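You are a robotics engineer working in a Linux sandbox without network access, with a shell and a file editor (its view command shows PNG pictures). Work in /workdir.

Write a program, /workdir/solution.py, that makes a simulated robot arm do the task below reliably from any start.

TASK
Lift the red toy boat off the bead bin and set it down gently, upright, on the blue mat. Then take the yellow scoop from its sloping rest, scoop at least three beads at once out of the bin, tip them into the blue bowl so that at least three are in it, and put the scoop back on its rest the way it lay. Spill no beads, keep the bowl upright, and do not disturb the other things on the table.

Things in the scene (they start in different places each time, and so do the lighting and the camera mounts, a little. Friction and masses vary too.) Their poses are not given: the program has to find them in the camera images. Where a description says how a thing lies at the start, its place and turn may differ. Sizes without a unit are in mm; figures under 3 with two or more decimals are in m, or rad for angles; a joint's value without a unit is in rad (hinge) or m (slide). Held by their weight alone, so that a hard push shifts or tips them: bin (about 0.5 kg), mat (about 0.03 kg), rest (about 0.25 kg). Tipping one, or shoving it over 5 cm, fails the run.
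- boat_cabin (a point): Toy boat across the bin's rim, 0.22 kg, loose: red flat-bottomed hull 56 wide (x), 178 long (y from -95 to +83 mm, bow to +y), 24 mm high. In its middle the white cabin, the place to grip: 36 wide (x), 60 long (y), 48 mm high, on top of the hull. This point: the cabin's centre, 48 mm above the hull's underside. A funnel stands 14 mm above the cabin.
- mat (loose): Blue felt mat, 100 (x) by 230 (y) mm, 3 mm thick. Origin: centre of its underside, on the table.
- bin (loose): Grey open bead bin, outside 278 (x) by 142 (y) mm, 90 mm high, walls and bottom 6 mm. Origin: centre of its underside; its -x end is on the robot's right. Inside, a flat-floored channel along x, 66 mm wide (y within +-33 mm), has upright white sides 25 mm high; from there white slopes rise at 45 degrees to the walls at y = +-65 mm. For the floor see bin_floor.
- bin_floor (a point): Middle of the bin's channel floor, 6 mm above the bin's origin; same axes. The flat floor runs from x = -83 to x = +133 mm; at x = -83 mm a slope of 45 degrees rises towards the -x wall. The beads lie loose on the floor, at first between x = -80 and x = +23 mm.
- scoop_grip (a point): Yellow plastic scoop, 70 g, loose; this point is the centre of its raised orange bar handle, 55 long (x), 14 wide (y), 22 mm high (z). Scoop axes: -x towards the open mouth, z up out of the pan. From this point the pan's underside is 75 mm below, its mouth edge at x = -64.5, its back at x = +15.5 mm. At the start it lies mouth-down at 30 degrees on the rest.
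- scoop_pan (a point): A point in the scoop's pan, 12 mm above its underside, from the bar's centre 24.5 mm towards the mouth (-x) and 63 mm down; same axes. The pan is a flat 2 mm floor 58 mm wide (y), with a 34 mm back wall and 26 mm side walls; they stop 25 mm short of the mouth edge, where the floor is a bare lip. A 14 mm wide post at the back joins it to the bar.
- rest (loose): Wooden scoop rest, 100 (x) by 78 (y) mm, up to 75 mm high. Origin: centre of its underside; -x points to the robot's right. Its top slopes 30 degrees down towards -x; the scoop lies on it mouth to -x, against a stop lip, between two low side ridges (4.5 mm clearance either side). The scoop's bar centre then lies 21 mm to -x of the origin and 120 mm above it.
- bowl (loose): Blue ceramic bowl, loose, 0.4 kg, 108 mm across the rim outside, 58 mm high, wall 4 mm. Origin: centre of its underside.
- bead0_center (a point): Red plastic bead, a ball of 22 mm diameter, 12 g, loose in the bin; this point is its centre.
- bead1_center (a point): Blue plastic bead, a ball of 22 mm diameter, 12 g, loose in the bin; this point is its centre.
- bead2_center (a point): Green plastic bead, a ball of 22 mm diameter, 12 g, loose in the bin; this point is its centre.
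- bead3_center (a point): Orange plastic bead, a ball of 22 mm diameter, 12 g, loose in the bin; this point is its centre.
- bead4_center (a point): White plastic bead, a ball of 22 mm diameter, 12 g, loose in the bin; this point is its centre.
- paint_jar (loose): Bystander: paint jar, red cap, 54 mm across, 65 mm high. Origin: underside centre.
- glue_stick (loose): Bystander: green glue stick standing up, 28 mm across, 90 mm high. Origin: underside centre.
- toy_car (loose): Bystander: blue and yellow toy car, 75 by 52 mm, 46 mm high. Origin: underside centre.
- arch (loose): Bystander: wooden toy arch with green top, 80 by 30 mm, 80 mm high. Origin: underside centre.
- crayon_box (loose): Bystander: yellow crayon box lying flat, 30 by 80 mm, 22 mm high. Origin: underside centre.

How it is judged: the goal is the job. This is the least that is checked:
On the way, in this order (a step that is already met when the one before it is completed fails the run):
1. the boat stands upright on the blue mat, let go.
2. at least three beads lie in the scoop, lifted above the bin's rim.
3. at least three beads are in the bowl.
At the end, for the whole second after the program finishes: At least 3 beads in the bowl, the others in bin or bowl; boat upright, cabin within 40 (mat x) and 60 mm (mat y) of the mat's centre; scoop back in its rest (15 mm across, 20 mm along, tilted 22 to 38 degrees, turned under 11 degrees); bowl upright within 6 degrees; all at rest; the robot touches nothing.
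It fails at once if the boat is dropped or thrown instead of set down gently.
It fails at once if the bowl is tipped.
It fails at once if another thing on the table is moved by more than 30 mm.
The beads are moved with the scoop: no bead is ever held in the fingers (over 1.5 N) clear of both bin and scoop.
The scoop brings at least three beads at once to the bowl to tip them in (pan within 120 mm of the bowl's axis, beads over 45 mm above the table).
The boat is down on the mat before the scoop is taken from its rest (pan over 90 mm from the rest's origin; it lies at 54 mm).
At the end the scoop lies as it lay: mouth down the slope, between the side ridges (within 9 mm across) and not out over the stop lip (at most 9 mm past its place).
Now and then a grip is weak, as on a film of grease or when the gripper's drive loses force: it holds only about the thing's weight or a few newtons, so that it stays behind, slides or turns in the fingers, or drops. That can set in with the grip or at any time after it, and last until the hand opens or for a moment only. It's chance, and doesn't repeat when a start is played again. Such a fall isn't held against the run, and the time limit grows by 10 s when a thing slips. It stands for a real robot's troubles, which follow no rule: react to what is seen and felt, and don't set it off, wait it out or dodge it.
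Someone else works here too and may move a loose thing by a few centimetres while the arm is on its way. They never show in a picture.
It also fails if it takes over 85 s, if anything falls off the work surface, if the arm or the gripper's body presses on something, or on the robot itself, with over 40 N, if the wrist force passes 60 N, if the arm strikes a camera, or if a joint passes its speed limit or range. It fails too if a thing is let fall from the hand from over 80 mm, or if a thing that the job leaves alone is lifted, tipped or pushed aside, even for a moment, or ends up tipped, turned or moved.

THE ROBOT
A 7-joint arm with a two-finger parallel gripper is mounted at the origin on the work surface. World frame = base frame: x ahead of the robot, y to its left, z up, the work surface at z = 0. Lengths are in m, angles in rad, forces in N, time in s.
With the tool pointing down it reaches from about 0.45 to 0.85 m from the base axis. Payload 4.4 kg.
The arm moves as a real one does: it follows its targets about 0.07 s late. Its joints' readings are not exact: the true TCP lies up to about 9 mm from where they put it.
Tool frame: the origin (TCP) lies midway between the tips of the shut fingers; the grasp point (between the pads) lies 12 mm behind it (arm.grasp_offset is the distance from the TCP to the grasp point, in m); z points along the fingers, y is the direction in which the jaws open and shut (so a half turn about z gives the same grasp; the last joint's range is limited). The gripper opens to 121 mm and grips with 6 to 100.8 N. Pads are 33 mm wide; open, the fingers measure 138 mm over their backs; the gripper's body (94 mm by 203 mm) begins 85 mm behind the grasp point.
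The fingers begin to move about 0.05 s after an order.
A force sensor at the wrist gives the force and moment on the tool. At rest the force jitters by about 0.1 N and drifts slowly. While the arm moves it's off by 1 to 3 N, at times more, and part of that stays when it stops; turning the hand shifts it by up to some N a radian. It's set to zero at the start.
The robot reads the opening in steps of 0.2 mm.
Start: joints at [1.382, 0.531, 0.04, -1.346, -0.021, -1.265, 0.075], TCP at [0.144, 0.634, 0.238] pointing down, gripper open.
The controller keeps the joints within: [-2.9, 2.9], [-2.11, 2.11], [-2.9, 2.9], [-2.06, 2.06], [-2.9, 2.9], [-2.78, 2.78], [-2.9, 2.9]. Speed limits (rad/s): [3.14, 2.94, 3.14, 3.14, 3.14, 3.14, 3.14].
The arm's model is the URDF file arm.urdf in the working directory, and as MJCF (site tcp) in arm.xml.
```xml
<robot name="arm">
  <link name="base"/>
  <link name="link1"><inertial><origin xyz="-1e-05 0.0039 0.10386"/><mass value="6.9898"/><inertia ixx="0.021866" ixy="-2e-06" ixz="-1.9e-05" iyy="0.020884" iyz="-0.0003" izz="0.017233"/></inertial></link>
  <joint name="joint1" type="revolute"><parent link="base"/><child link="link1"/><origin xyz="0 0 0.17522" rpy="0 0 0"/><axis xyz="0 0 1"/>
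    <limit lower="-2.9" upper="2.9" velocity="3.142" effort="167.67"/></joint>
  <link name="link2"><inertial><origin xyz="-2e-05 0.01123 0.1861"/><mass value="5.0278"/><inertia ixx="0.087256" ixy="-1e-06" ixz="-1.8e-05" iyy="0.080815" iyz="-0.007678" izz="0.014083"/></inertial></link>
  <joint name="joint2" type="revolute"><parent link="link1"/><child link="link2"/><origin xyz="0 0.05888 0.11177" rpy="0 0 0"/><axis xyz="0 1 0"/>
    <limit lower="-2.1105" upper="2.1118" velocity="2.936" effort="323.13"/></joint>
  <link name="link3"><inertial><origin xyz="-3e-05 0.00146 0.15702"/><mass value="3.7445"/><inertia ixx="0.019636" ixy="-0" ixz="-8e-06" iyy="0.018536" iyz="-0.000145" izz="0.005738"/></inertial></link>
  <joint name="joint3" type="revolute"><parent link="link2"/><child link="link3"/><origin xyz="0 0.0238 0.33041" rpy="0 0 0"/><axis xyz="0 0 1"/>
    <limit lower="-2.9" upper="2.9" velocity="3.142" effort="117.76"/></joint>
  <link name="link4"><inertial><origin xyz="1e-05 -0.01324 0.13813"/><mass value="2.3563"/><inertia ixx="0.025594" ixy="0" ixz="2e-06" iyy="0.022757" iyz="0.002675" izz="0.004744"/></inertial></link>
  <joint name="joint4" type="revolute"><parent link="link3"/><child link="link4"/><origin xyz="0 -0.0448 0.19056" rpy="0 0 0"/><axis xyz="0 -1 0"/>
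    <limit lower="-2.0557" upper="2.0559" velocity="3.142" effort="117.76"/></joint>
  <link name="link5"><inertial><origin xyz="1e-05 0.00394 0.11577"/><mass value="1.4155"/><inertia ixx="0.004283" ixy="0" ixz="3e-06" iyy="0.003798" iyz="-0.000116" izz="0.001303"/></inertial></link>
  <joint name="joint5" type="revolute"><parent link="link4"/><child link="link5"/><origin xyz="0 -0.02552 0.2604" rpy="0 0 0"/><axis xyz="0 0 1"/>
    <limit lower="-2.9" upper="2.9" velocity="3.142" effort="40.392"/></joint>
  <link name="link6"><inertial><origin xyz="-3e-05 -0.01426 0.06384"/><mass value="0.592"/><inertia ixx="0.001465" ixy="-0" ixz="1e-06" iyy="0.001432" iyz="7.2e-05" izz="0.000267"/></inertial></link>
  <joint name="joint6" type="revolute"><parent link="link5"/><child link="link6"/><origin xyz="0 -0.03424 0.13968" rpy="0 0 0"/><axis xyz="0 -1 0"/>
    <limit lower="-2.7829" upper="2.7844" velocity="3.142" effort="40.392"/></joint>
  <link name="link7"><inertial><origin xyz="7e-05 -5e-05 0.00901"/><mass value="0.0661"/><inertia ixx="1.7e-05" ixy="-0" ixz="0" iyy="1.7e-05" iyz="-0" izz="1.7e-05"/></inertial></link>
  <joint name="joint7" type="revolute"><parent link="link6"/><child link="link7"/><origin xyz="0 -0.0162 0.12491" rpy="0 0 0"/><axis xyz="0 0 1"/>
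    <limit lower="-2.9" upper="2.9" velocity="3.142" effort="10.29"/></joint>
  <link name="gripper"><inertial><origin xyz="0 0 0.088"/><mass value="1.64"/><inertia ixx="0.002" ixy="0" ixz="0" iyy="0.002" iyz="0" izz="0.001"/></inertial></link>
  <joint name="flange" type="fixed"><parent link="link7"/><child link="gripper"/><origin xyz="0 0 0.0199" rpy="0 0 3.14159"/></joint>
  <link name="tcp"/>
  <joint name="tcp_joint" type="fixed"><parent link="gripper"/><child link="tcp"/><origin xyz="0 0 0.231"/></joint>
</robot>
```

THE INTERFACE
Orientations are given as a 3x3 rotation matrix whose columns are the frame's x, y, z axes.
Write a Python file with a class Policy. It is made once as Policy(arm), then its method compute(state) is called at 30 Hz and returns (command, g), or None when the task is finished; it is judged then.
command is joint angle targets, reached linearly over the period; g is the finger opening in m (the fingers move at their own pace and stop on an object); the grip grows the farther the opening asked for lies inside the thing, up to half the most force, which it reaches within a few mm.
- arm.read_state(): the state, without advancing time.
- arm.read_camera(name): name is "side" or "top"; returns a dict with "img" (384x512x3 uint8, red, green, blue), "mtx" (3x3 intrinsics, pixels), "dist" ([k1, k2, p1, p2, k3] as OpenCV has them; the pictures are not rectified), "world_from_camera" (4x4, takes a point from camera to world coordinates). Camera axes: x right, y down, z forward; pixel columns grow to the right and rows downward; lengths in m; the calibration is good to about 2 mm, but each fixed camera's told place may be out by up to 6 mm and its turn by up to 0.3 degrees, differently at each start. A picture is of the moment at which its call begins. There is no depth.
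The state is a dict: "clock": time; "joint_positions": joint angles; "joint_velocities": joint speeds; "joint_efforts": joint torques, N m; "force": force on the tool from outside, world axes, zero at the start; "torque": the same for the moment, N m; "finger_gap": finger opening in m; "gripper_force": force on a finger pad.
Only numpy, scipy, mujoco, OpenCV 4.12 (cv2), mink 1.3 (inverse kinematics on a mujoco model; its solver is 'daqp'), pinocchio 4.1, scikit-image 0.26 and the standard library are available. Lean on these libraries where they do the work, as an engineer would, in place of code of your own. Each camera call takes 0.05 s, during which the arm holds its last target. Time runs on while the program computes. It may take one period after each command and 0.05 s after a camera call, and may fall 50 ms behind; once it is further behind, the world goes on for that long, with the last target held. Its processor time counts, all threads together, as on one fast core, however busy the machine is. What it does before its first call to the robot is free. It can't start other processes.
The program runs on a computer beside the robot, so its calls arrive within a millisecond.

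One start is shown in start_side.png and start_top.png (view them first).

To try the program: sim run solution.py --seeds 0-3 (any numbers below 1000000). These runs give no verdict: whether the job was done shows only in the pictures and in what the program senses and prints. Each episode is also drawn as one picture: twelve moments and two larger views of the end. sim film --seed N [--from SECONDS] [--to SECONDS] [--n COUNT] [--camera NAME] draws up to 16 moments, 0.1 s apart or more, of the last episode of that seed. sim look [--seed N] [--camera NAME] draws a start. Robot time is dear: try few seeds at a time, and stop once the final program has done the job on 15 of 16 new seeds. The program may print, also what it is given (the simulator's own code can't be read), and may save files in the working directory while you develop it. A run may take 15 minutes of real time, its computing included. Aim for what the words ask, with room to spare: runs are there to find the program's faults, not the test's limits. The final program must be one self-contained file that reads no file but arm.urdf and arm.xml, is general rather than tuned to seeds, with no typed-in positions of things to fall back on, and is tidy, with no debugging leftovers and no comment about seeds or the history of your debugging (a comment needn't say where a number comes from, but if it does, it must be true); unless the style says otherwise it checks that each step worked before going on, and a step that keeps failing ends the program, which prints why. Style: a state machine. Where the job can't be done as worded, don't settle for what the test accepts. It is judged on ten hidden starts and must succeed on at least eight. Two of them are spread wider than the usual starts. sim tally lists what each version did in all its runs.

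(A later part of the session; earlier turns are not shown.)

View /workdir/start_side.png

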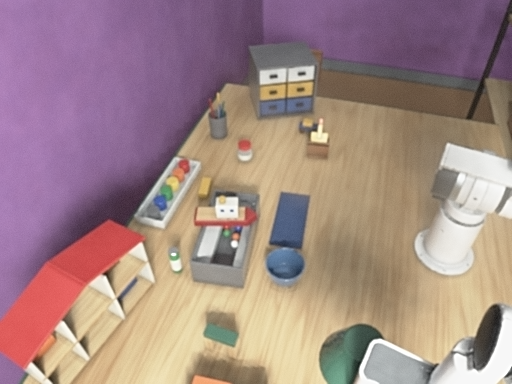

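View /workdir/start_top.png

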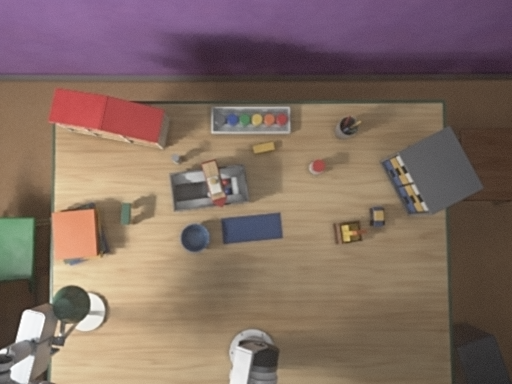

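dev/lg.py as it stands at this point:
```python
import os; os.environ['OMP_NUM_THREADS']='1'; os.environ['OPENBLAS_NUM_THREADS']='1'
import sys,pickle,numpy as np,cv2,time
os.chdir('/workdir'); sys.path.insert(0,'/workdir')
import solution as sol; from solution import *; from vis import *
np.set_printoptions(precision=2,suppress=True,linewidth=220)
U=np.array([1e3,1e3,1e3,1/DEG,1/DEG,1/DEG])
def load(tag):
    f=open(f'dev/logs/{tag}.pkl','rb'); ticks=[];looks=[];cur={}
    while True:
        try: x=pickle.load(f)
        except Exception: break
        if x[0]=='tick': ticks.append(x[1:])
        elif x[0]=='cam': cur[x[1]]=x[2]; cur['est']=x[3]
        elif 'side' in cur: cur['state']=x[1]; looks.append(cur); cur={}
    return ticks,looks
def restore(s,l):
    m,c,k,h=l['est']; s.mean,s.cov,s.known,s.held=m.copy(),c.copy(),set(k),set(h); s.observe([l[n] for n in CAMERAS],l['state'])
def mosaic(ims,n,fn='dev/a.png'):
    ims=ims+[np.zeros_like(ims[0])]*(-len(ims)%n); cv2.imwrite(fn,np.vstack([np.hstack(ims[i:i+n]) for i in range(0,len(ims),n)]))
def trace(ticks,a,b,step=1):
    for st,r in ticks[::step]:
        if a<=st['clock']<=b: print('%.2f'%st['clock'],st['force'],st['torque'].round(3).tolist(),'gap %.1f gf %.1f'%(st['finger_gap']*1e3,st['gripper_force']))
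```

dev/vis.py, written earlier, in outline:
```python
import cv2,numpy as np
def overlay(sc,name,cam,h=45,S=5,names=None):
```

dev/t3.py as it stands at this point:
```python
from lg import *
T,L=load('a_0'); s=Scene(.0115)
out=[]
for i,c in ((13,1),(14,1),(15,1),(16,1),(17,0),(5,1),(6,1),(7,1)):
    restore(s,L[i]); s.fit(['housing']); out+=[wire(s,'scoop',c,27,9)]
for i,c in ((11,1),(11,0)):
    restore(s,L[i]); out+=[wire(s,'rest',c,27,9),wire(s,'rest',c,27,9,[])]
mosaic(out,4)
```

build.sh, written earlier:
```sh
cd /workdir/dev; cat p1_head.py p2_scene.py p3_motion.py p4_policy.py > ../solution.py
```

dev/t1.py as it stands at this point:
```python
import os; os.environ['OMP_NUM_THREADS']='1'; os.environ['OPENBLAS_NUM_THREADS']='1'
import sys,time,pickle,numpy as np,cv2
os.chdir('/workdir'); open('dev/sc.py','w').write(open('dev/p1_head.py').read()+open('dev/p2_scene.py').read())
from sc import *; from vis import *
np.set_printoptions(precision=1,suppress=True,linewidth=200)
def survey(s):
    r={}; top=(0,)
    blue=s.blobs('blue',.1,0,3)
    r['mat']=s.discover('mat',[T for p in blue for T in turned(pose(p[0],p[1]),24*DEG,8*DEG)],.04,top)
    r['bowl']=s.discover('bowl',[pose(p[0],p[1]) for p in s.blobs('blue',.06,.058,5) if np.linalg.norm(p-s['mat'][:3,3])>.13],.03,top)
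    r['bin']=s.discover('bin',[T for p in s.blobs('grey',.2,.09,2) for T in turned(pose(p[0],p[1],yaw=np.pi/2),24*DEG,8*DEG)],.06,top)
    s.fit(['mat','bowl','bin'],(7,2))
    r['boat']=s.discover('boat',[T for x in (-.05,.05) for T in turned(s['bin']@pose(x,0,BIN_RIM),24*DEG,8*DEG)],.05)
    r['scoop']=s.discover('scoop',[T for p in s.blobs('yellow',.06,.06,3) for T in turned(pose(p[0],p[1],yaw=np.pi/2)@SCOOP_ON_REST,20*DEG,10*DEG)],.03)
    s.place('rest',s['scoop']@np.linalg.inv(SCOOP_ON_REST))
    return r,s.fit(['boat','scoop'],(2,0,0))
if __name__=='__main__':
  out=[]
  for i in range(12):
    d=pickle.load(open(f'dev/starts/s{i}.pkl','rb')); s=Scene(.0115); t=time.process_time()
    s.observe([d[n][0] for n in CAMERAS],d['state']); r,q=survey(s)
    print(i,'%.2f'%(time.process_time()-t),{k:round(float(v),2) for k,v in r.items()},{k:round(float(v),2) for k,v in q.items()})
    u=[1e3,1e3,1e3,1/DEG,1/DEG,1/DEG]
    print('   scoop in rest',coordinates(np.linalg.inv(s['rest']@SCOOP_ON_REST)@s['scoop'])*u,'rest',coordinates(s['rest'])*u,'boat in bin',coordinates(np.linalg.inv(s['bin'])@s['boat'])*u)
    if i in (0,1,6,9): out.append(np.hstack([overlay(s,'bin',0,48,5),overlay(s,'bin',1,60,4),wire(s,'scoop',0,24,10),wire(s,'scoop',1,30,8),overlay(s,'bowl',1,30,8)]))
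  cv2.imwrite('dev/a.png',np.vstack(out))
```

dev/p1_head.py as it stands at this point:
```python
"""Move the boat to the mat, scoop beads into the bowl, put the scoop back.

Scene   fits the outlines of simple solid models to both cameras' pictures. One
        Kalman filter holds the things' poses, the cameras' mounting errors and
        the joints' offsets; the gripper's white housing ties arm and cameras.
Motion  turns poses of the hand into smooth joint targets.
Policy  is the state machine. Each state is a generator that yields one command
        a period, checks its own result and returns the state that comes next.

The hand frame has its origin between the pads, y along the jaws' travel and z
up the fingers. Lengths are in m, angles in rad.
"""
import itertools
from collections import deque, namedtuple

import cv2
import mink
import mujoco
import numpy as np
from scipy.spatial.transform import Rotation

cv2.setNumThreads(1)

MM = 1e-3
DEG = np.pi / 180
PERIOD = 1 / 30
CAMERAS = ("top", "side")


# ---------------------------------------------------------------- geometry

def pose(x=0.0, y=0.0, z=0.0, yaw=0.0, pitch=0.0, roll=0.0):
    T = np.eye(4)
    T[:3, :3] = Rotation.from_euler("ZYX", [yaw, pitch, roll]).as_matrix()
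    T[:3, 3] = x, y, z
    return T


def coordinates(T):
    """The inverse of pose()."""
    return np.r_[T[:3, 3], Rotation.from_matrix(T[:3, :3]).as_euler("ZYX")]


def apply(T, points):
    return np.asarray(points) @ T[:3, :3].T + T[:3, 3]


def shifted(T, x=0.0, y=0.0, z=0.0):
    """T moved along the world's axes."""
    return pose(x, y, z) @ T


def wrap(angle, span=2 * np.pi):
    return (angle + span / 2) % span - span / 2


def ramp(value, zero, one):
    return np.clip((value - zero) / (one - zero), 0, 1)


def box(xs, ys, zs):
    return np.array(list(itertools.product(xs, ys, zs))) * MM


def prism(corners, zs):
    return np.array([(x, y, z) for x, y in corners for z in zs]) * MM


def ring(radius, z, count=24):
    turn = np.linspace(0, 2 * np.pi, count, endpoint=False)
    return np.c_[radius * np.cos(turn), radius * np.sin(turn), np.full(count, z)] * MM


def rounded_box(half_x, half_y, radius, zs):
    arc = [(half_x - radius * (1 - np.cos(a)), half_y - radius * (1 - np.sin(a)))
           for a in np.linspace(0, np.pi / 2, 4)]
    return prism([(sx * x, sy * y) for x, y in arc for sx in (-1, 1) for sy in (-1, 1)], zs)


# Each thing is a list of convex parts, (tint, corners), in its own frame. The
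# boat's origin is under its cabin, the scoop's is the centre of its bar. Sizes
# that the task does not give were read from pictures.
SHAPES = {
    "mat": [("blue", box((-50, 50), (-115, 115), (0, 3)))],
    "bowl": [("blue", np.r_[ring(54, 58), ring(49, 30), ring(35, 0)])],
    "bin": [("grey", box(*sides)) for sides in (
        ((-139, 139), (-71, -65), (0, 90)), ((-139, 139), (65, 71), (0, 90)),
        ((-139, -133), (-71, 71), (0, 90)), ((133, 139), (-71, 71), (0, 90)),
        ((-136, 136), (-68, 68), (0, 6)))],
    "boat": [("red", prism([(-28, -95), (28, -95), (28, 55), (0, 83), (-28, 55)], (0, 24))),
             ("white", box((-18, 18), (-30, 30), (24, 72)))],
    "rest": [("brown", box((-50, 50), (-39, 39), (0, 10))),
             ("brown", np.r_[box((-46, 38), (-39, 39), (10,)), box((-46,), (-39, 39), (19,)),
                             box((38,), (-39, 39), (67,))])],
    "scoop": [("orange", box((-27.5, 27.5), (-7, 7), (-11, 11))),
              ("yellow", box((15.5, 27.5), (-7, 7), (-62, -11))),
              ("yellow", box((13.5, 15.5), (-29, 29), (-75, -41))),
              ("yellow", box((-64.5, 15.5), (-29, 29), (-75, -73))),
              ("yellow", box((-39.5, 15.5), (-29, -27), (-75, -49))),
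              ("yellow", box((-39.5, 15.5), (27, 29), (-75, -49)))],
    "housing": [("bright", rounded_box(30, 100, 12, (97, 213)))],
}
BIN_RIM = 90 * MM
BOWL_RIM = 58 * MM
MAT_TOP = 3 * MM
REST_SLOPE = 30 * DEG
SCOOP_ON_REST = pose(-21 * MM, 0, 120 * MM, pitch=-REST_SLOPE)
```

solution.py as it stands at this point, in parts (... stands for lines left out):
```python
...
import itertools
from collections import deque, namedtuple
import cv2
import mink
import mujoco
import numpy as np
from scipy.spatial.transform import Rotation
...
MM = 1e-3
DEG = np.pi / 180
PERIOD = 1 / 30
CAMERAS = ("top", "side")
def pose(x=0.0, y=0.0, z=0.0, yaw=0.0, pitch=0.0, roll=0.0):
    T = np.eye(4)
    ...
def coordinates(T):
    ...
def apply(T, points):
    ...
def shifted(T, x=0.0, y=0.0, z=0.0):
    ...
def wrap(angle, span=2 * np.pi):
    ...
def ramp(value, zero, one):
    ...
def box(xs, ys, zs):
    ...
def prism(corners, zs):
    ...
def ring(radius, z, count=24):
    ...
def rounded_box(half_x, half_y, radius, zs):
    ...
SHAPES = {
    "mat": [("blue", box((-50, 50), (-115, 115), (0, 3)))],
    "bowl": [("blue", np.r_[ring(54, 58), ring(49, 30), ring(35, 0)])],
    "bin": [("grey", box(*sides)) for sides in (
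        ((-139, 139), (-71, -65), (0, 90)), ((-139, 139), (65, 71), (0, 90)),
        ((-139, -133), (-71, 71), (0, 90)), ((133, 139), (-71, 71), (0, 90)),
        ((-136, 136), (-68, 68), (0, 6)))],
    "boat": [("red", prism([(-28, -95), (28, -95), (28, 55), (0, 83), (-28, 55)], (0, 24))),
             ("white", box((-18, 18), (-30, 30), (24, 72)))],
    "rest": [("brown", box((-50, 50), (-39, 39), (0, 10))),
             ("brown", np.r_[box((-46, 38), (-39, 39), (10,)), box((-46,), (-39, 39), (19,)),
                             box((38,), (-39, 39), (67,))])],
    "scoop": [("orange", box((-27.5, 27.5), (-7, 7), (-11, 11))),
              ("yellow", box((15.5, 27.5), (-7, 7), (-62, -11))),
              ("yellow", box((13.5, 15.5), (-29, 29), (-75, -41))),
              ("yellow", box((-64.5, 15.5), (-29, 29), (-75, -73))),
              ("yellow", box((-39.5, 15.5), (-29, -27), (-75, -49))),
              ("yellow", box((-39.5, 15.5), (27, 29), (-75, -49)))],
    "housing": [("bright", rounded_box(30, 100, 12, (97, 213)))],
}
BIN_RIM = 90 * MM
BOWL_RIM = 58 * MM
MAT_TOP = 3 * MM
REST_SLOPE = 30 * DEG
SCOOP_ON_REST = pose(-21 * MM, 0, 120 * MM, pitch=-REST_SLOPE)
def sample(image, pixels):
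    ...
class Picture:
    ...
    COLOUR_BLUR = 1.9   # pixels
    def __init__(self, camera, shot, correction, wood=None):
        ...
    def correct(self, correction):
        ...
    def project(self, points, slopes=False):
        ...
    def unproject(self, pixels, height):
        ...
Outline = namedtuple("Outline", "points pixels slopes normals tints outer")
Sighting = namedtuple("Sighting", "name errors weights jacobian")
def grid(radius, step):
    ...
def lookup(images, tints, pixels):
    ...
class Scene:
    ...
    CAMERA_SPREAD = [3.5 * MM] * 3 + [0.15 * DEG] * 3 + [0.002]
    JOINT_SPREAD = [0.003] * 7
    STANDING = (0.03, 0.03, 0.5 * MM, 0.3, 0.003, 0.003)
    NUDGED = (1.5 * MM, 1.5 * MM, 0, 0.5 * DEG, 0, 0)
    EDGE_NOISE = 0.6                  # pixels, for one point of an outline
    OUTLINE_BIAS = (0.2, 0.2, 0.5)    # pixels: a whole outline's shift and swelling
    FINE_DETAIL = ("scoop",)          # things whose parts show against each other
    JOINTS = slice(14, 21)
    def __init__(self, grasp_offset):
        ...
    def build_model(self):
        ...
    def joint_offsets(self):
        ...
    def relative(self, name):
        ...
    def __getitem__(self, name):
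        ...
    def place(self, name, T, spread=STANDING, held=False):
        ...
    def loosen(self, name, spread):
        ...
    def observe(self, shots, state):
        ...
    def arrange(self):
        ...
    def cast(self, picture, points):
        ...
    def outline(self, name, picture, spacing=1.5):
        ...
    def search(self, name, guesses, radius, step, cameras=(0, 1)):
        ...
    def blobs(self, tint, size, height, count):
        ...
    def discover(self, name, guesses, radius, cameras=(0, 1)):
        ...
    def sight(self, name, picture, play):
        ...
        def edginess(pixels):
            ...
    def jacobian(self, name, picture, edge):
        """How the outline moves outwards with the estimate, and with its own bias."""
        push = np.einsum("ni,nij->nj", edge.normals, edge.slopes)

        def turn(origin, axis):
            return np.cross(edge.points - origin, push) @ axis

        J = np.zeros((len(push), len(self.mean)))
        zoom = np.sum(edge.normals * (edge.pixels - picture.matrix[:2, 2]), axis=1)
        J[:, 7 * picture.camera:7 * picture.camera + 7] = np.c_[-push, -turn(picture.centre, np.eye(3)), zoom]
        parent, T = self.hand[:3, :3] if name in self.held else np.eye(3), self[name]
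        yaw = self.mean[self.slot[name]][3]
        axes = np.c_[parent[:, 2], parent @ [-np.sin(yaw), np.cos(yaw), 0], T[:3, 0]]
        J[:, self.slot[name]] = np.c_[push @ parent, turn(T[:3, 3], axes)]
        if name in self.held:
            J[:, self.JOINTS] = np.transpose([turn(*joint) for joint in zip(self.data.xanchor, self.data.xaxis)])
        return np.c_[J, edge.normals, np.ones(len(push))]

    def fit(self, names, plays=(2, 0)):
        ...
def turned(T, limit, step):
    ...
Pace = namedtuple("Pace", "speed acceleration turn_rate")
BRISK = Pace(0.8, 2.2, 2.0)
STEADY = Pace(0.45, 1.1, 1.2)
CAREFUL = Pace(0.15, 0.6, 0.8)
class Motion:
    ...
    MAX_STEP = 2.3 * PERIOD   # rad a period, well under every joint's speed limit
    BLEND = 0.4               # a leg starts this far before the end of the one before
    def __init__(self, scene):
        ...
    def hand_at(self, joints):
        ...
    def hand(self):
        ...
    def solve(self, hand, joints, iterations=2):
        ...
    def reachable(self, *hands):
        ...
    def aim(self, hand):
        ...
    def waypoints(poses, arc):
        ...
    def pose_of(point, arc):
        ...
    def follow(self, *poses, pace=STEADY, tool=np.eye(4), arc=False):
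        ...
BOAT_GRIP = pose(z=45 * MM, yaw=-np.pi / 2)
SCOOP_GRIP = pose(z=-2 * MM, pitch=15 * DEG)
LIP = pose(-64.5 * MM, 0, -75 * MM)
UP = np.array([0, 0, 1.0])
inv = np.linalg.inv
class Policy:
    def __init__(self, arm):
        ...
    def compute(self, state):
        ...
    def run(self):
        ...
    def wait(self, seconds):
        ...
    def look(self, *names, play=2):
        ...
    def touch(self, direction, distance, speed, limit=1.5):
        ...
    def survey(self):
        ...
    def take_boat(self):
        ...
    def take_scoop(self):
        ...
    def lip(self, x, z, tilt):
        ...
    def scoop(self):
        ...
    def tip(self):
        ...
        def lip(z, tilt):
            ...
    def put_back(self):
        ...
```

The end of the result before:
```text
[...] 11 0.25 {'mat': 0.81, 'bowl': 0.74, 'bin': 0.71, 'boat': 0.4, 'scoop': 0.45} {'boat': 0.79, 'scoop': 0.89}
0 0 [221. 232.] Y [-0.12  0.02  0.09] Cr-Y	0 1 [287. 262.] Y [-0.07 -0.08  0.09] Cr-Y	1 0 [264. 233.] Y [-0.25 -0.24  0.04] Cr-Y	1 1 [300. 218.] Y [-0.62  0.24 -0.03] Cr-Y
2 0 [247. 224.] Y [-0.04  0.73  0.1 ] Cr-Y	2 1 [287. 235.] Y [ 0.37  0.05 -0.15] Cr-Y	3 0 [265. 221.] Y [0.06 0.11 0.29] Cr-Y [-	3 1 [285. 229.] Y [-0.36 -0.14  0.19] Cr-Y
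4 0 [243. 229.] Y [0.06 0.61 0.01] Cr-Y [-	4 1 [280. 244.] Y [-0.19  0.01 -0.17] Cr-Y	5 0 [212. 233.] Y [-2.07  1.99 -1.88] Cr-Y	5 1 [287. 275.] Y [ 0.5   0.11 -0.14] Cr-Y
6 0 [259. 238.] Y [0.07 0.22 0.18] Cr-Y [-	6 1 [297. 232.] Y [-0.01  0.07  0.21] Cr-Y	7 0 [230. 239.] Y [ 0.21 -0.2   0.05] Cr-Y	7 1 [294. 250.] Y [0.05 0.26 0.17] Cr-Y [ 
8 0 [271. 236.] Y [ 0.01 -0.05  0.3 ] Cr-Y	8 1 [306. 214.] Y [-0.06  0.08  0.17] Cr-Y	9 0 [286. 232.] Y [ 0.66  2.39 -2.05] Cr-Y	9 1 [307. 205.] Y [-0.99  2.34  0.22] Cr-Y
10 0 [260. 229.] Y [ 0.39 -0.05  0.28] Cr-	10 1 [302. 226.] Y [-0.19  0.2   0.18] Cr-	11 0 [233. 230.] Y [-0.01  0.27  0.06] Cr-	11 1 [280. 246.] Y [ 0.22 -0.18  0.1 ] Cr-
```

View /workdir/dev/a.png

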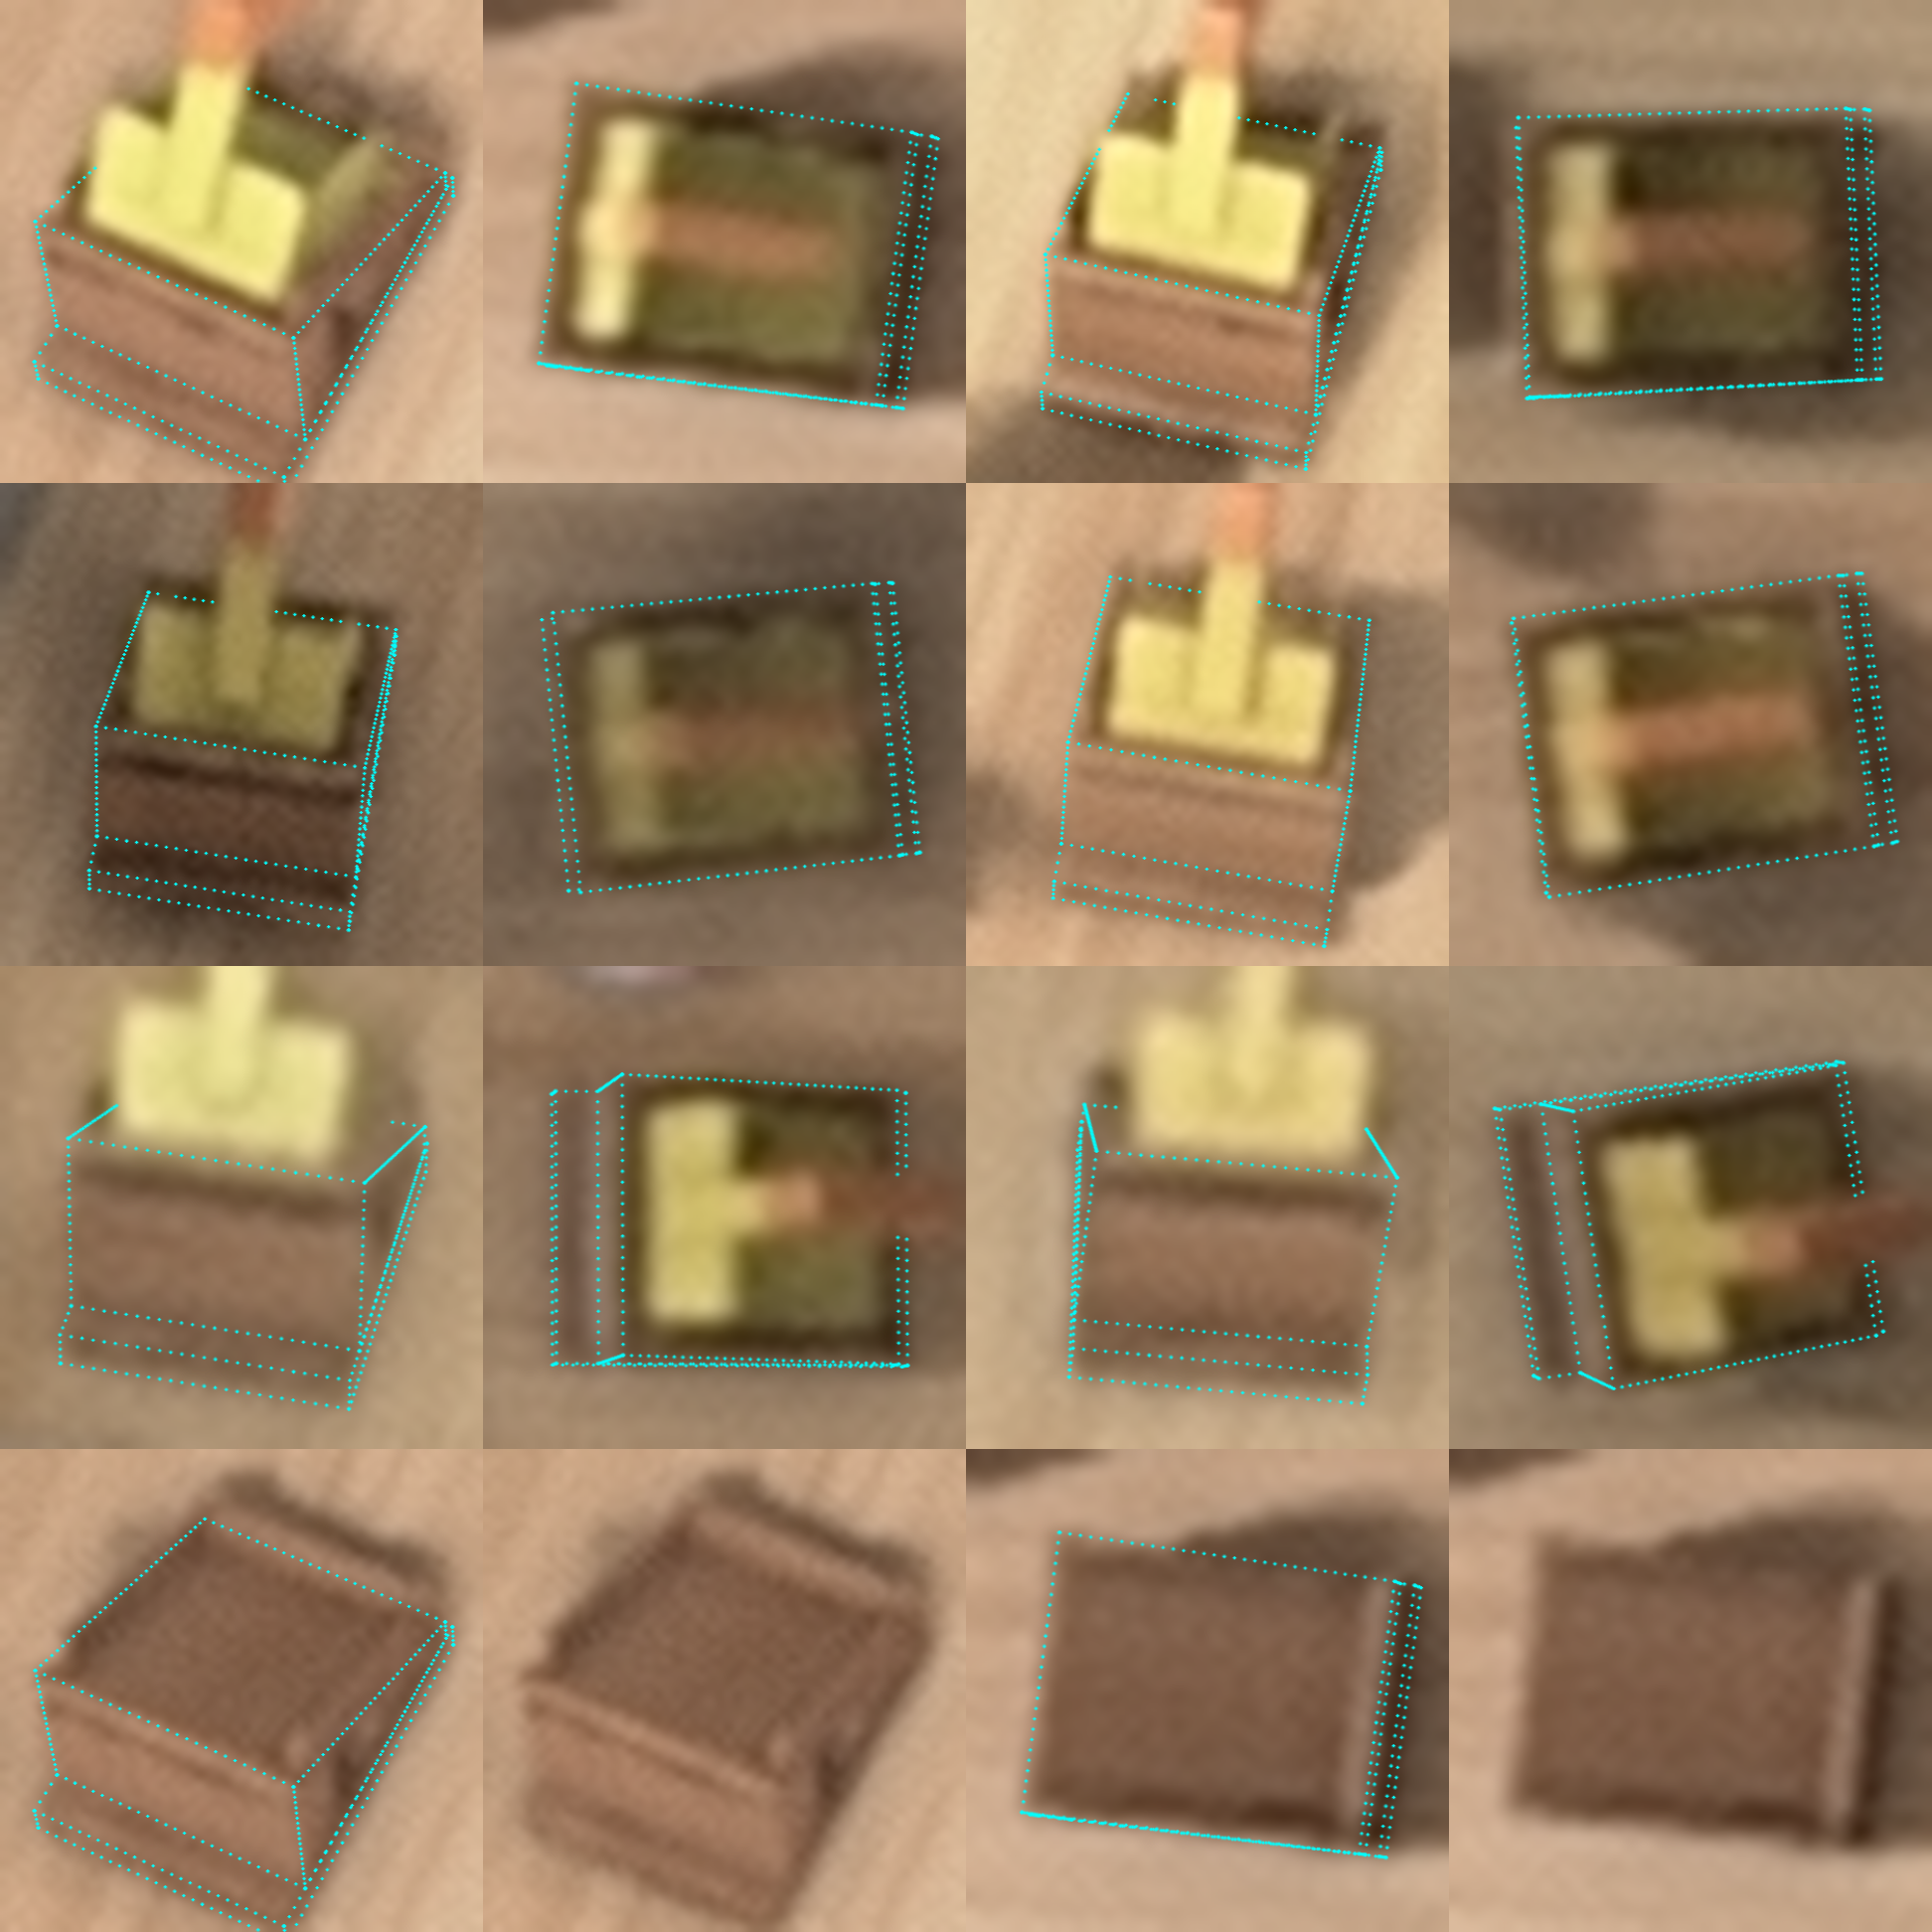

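```bash
cd /workdir/dev; python - <<'E'
s=open('p1_head.py').read()
c=s[s.index('BIN_RIM = '):]; s=s[:s.index('BIN_RIM = ')]
s=s.replace('# Each thing is a list',c+'\n# Each thing is a list')
s=s.replace('''    "rest": [("brown", box((-50, 50), (-39, 39), (0, 10))),
             ("brown", np.r_[box((-46, 38), (-39, 39), (10,)), box((-46,), (-39, 39), (19,)),
                             box((38,), (-39, 39), (67,))])],
''','''    "rest": [("brown", corners) for corners in (
        box((-50, 50), (-39, 39), (0, 10)),
        np.r_[box((-46, 37), (-39, 39), (10,)), apply(SCOOP_ON_REST, box((-72, 23), (-39, 39), (-75,)))],
        apply(SCOOP_ON_REST, box((-72, -66), (-39, 39), (-75, -64))),
        apply(SCOOP_ON_REST, box((-66, 12), (-39, -33.5), (-75, -68))),
        apply(SCOOP_ON_REST, box((-66, 12), (33.5, 39), (-75, -68))))],
''')
open('p1_head.py','w').write(s)
E
sh build.sh
cat > geo.py <<'E'
from lg import *
import sys
from t1 import survey
def fields(name,P):
    x,y,z=(P*1e3).T; Z=np.zeros(len(x)); O=Z+1
    if name=='housing':
        t=(z-z.min()*0-97)/116; t=np.clip(t,0,1).round(1)
        return dict(hx_lo=(np.sign(x)*(1-t),Z,Z),hx_hi=(np.sign(x)*t,Z,Z),hy_lo=(Z,np.sign(y)*(1-t),Z),hy_hi=(Z,np.sign(y)*t,Z),z0=(Z,Z,1-t),z1=(Z,Z,t),ox=(O,Z,Z),oy=(Z,O,Z))
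    post=(abs(y)<7.1)&(x>15)&(z<-11.1)&(z>-72)
    return dict(postx=(post*(x>17),Z,Z),postz=(Z,Z,post*(z<-55)),wide=(Z,np.sign(y)*(abs(y)>20),Z),backh=(Z,Z,(abs(z+41)<.1)*1.),sideh=(Z,Z,(abs(z+49)<.1)*1.))
keys=[(n,k) for n in ('housing','scoop') for k in fields(n,np.zeros((1,3)))]; K=len(keys)
HG=np.eye(K)/.01**2; bG=np.zeros(K)
for tag in sys.argv[1:]:
    T,L=load(tag); s=Scene(.0115); s.observe([L[0][n] for n in CAMERAS],L[0]['state']); survey(s); n=len(s.mean)
    x0,P0=s.mean.copy(),s.cov.copy(); sl=s.slot['scoop']; first=True; use=[]
    for l in L[1:]:
        m,c,k,h=l['est']; held='scoop' in h
        if held and first: s.place('scoop',pose(*m[sl]),(3e-3,3e-4,3e-3,.005,.03,.005),held=True); first=False; x0[sl]=s.mean[sl]; P0[sl,:]=P0[:,sl]=0; P0[sl,sl]=s.cov[sl,sl]
        if not held and not first: break
        s.known={'housing'}|({'scoop'} if held else set())
        s.observe([l[c] for c in CAMERAS],l['state']); s.fit(['housing'],(6 if not use else 2,0)); 
        if held: s.fit(['scoop'])
        use.append((l,held))
    S=[]
    for l,held in use:
        s.known={'housing'}|({'scoop'} if held else set()); s.observe([l[c] for c in CAMERAS],l['state'])
        for name in sorted(s.known):
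            for p in s.pictures:
                g=s.sight(name,p,0)
                if g is None: continue
                e=s.outline(name,p); Ti=np.linalg.inv(s[name]); push=np.einsum('ni,nij->nj',e.normals,e.slopes)@s[name][:3,:3]
                F=fields(name,apply(Ti,e.points)); G=np.zeros((len(push),K))
                for k,v in F.items(): G[:,keys.index((name,k))]=(np.array(v).T*push).sum(1)
                S.append((name,p.camera,g,np.c_[g.jacobian[:,:n],G],g.jacobian[:,n:]))
    mis=[g.errors for _,_,g,_,_ in S]
    for it in range(6):
        H=np.zeros((n+K,n+K)); H[:n,:n]=np.linalg.inv(P0); b=H@np.r_[x0-s.mean,np.zeros(K)]; B=[]
        for (_,_,g,J,N),r in zip(S,mis):
            w=g.weights/(1+(r/.6)**2)/.36; A=np.linalg.inv(N.T*w@N+np.diag([25,25,25])); W=lambda X: w[:,None]*X-(w[:,None]*N)@(A@(N.T*w@X))
            H+=J.T@W(J); b+=J.T@W(g.errors[:,None])[:,0]; B.append(A@(N.T*w))
        H2=H.copy(); H2[n:,n:]+=np.eye(K)/.01**2; x=np.linalg.solve(H2,b)
        bias=[Bm@(g.errors-J@x) for (_,_,g,J,N),Bm in zip(S,B)]
        mis=[g.errors-J@x-N@bb for (_,_,g,J,N),bb in zip(S,bias)]
    X=np.linalg.solve(H[:n,:n],np.c_[H[:n,n:],b[:n]]); HG+=H[n:,n:]-H[n:,:n]@X[:,:-1]; bG+=b[n:]-H[n:,:n]@X[:,-1]
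    print(tag,'dq',(s.mean+x[:n])[14:21]*1e3,'cams',(s.mean+x[:n])[:14]*1e3,'\n  scoop',(s.mean+x[:n])[sl]*U,'\n  geo',x[n:]*1e3)
    for nm in ('housing','scoop'):
        for c in (0,1):
            bb=np.array([v for v,q in zip(bias,S) if q[:2]==(nm,c)]); 
            if len(bb): print('  ',nm,c,'bias',bb.mean(0),bb.std(0),'mad',np.median(np.abs(np.concatenate([m[q[2].weights>.5] for m,q in zip(mis,S) if q[:2]==(nm,c)]))))
x=np.linalg.solve(HG,bG); sd=np.sqrt(np.diag(np.linalg.inv(HG)))
print({k[1]:'%.1f+-%.1f'%(v*1e3,e*1e3) for k,v,e in zip(keys,x,sd)})
E
sed -i 's/^from sc import \*; from vis/sys.path.insert(0,"\/workdir"); from solution import *; from vis/; s/; open(.dev\/sc.py.*//' t1.py; python geo.py a_0
```

```text
a_0 dq [-2.2  7.  -4.2 -0.1 -2.3 -4.6  1.5] cams [-2.5 -1.8 -1.5 -1.3  1.3  2.1  0.7 -1.7  0.9  5.1 -1.5 -5.1 -0.9 -0.1] 
  scoop [-11.3   0.4   7.1  -0.1 -14.8   0.1] 
  geo [-2.3  0.5 -1.6  1.6  5.1  7.8 -0.   0.1 -4.8 -5.7  0.6  2.   1.4]
   housing 0 bias [-0.  -0.   0.1] [0.1 0.1 0.1] mad 0.17446945074113346
   housing 1 bias [-0. -0.  0.] [0.2 0.1 0.2] mad 0.14154282417561598
   scoop 0 bias [-0.   0.1 -0.2] [0.2 0.1 0.2] mad 0.21752784402350453
   scoop 1 bias [ 0.  -0.  -0.1] [0.1 0.1 0.1] mad 0.19566586836958966
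{'hx_lo': '-2.3+-0.1', 'hx_hi': '0.5+-0.2', 'hy_lo': '-1.6+-0.1', 'hy_hi': '1.6+-0.2', 'z0': '5.1+-0.4', 'z1': '7.8+-0.4', 'ox': '-0.0+-0.2', 'oy': '0.1+-0.2', 'postx': '-4.8+-0.6', 'postz': '-5.7+-1.0', 'wide': '0.6+-0.1', 'backh': '2.0+-0.3', 'sideh': '1.4+-0.4'}
```

```bash
cd /workdir/dev; python - <<'E'
s=open('p1_head.py').read()
s=s.replace('rounded_box(30, 100, 12, (97, 213))','np.r_[rounded_plate(27.7, 98.4, 12, 101), rounded_plate(30.5, 101.5, 12, 219.5)]')
s=s.replace('def rounded_box(half_x, half_y, radius, zs)','def rounded_plate(half_x, half_y, radius, z)').replace('for sy in (-1, 1)], zs)','for sy in (-1, 1)], (z,))')
s=s.replace('box((15.5, 27.5), (-7, 7), (-62, -11))','box((13.5, 23), (-7, 7), (-68, -11))')
open('p1_head.py','w').write(s)
E
sed -i 's/t=(z-z.min()\*0-97)\/116/t=(z-101)\/118.5/' geo.py; sh build.sh; python geo.py a_0
cat > t3.py <<'E'
from lg import *
from t1 import survey
T,L=load('a_0'); s=Scene(.0115); s.observe([L[0][n] for n in CAMERAS],L[0]['state']); survey(s); print(coordinates(s['scoop'])*U)
out=[]
for i,l in enumerate(L[1:19],1):
    if i==3: s.known.discard('boat')
    s.observe([l[n] for n in CAMERAS],l['state']); s.fit(['housing'],(6,0))
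    if i==7: s.place('scoop',np.linalg.inv(H6)@s['scoop'],(2e-3,1e-3,2e-3,.01,.03,.01),held=True)
    if i>=5:
        q=s.fit(['scoop']); print(i,q,coordinates(s.relative('scoop'))*U, s.joint_offsets*1e3)
    if i==6: H6=s.hand.copy(); print('scoop in hand before grip',coordinates(np.linalg.inv(H6)@s['scoop'])*U)
    if i in (5,6,7,9,13,14,15,16): out+=[wire(s,'scoop',1,27,9)]
mosaic(out,4)
E
python t3.py
```

View /workdir/dev/a.png

```text
a_0 dq [-1.5  7.7 -4.5 -0.3 -2.8 -4.6  1.6] cams [-1.8 -2.5 -1.5 -0.7  1.6  1.9  0.2 -1.4  0.9  5.2 -1.5 -4.5 -0.8 -0.2] 
  scoop [-11.2   0.2   7.2  -0.2 -14.8   0. ] 
  geo [-0.   0.1 -0.1  0.2  1.4  2.   0.1  0.  -1.8 -2.9  0.6  2.   1.7]
   housing 0 bias [-0.  -0.   0.1] [0.1 0.1 0.1] mad 0.17574877677130657
   housing 1 bias [-0. -0. -0.] [0.2 0.1 0.2] mad 0.13835687775135158
   scoop 0 bias [ 0.   0.1 -0.1] [0.1 0.1 0.2] mad 0.20374486355469312
   scoop 1 bias [ 0.  -0.  -0.1] [0.1 0.1 0. ] mad 0.20023304144746742
{'hx_lo': '-0.0+-0.1', 'hx_hi': '0.1+-0.2', 'hy_lo': '-0.1+-0.1', 'hy_hi': '0.2+-0.1', 'z0': '1.4+-0.4', 'z1': '2.0+-0.4', 'ox': '0.1+-0.2', 'oy': '0.0+-0.2', 'postx': '-1.8+-0.4', 'postz': '-2.9+-0.5', 'wide': '0.6+-0.1', 'backh': '2.0+-0.3', 'sideh': '1.7+-0.4'}
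[580.2 367.1 120.   82.5 -30.1  -0.1]
5 {'scoop': np.float64(0.8165680473372781)} [579.9 368.3 119.9  82.6 -30.2  -0.2] [-2.2  4.3 -0.8 -0.4  0.3 -4.   0. ]
6 {'scoop': np.float64(0.8238993710691824)} [580.  368.8 120.   82.6 -30.2  -0.2] [-2.2  5.1 -0.3 -0.   0.8 -3.9  0.8]
scoop in hand before grip [-13.8   1.5   6.   -0.8 -15.3  -0.4]
7 {'scoop': np.float64(0.7688172043010753)} [-13.1   1.2   6.2  -0.4 -15.5  -0.6] [-2.2  5.2 -0.5 -0.   0.7 -3.7  0.4]
8 {'scoop': np.float64(0.7803468208092486)} [-12.6   1.8   6.4  -0.4 -15.7  -0.4] [-2.6  5.9 -0.8  0.5 -1.9 -4.6  1.2]
9 {'scoop': np.float64(0.8475609756097561)} [-12.2   1.8   6.4  -0.3 -15.6  -0.2] [-2.7  6.6 -1.1  0.7 -3.1 -4.7  1.7]
10 {'scoop': np.float64(0.806060606060606)} [-12.1   1.9   6.8  -0.1 -15.6  -0.2] [-2.2  6.5 -1.5  0.6 -3.5 -4.1  2.2]
11 {'scoop': np.float64(0.8287292817679558)} [-12.2   1.9   6.7   0.1 -15.6  -0.3] [-1.9  6.7 -2.2  0.6 -3.7 -3.8  2.1]
12 {'scoop': np.float64(0.8022598870056498)} [-12.2   1.9   6.7   0.  -15.5  -0.3] [-1.8  6.7 -2.6  0.7 -3.5 -3.5  2. ]
13 {'scoop': np.float64(0.8225806451612904)} [-11.9   1.6   6.8  -0.  -15.5  -0.4] [-1.8  6.7 -2.6  0.1 -4.7 -4.2  3.2]
14 {'scoop': np.float64(0.7794871794871795)} [-12.1   1.4   6.9  -0.2 -15.4  -0.4] [-2.   6.5 -2.2 -0.6 -3.9 -4.2  2.7]
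15 {'scoop': np.float64(0.6821192052980133)} [-12.2   1.3   6.9  -0.2 -15.4  -0.5] [-2.1  6.9 -3.  -0.2 -2.9 -3.9  1.8]
16 {'scoop': np.float64(0.7285714285714285)} [-12.3   1.2   6.8  -0.  -15.6  -0.5] [-2.4  7.3 -2.5  0.1 -2.8 -3.9  1.9]
17 {'scoop': np.float64(0.8241758241758241)} [-12.4   1.1   6.7  -0.  -15.6  -0.4] [-2.2  7.1 -3.  -0.1 -3.4 -4.   2.1]
18 {'scoop': np.float64(0.7795698924731183)} [-12.3   1.1   6.7  -0.  -15.6  -0.5] [-2.2  7.1 -3.  -0.  -3.4 -4.   2.1]
```

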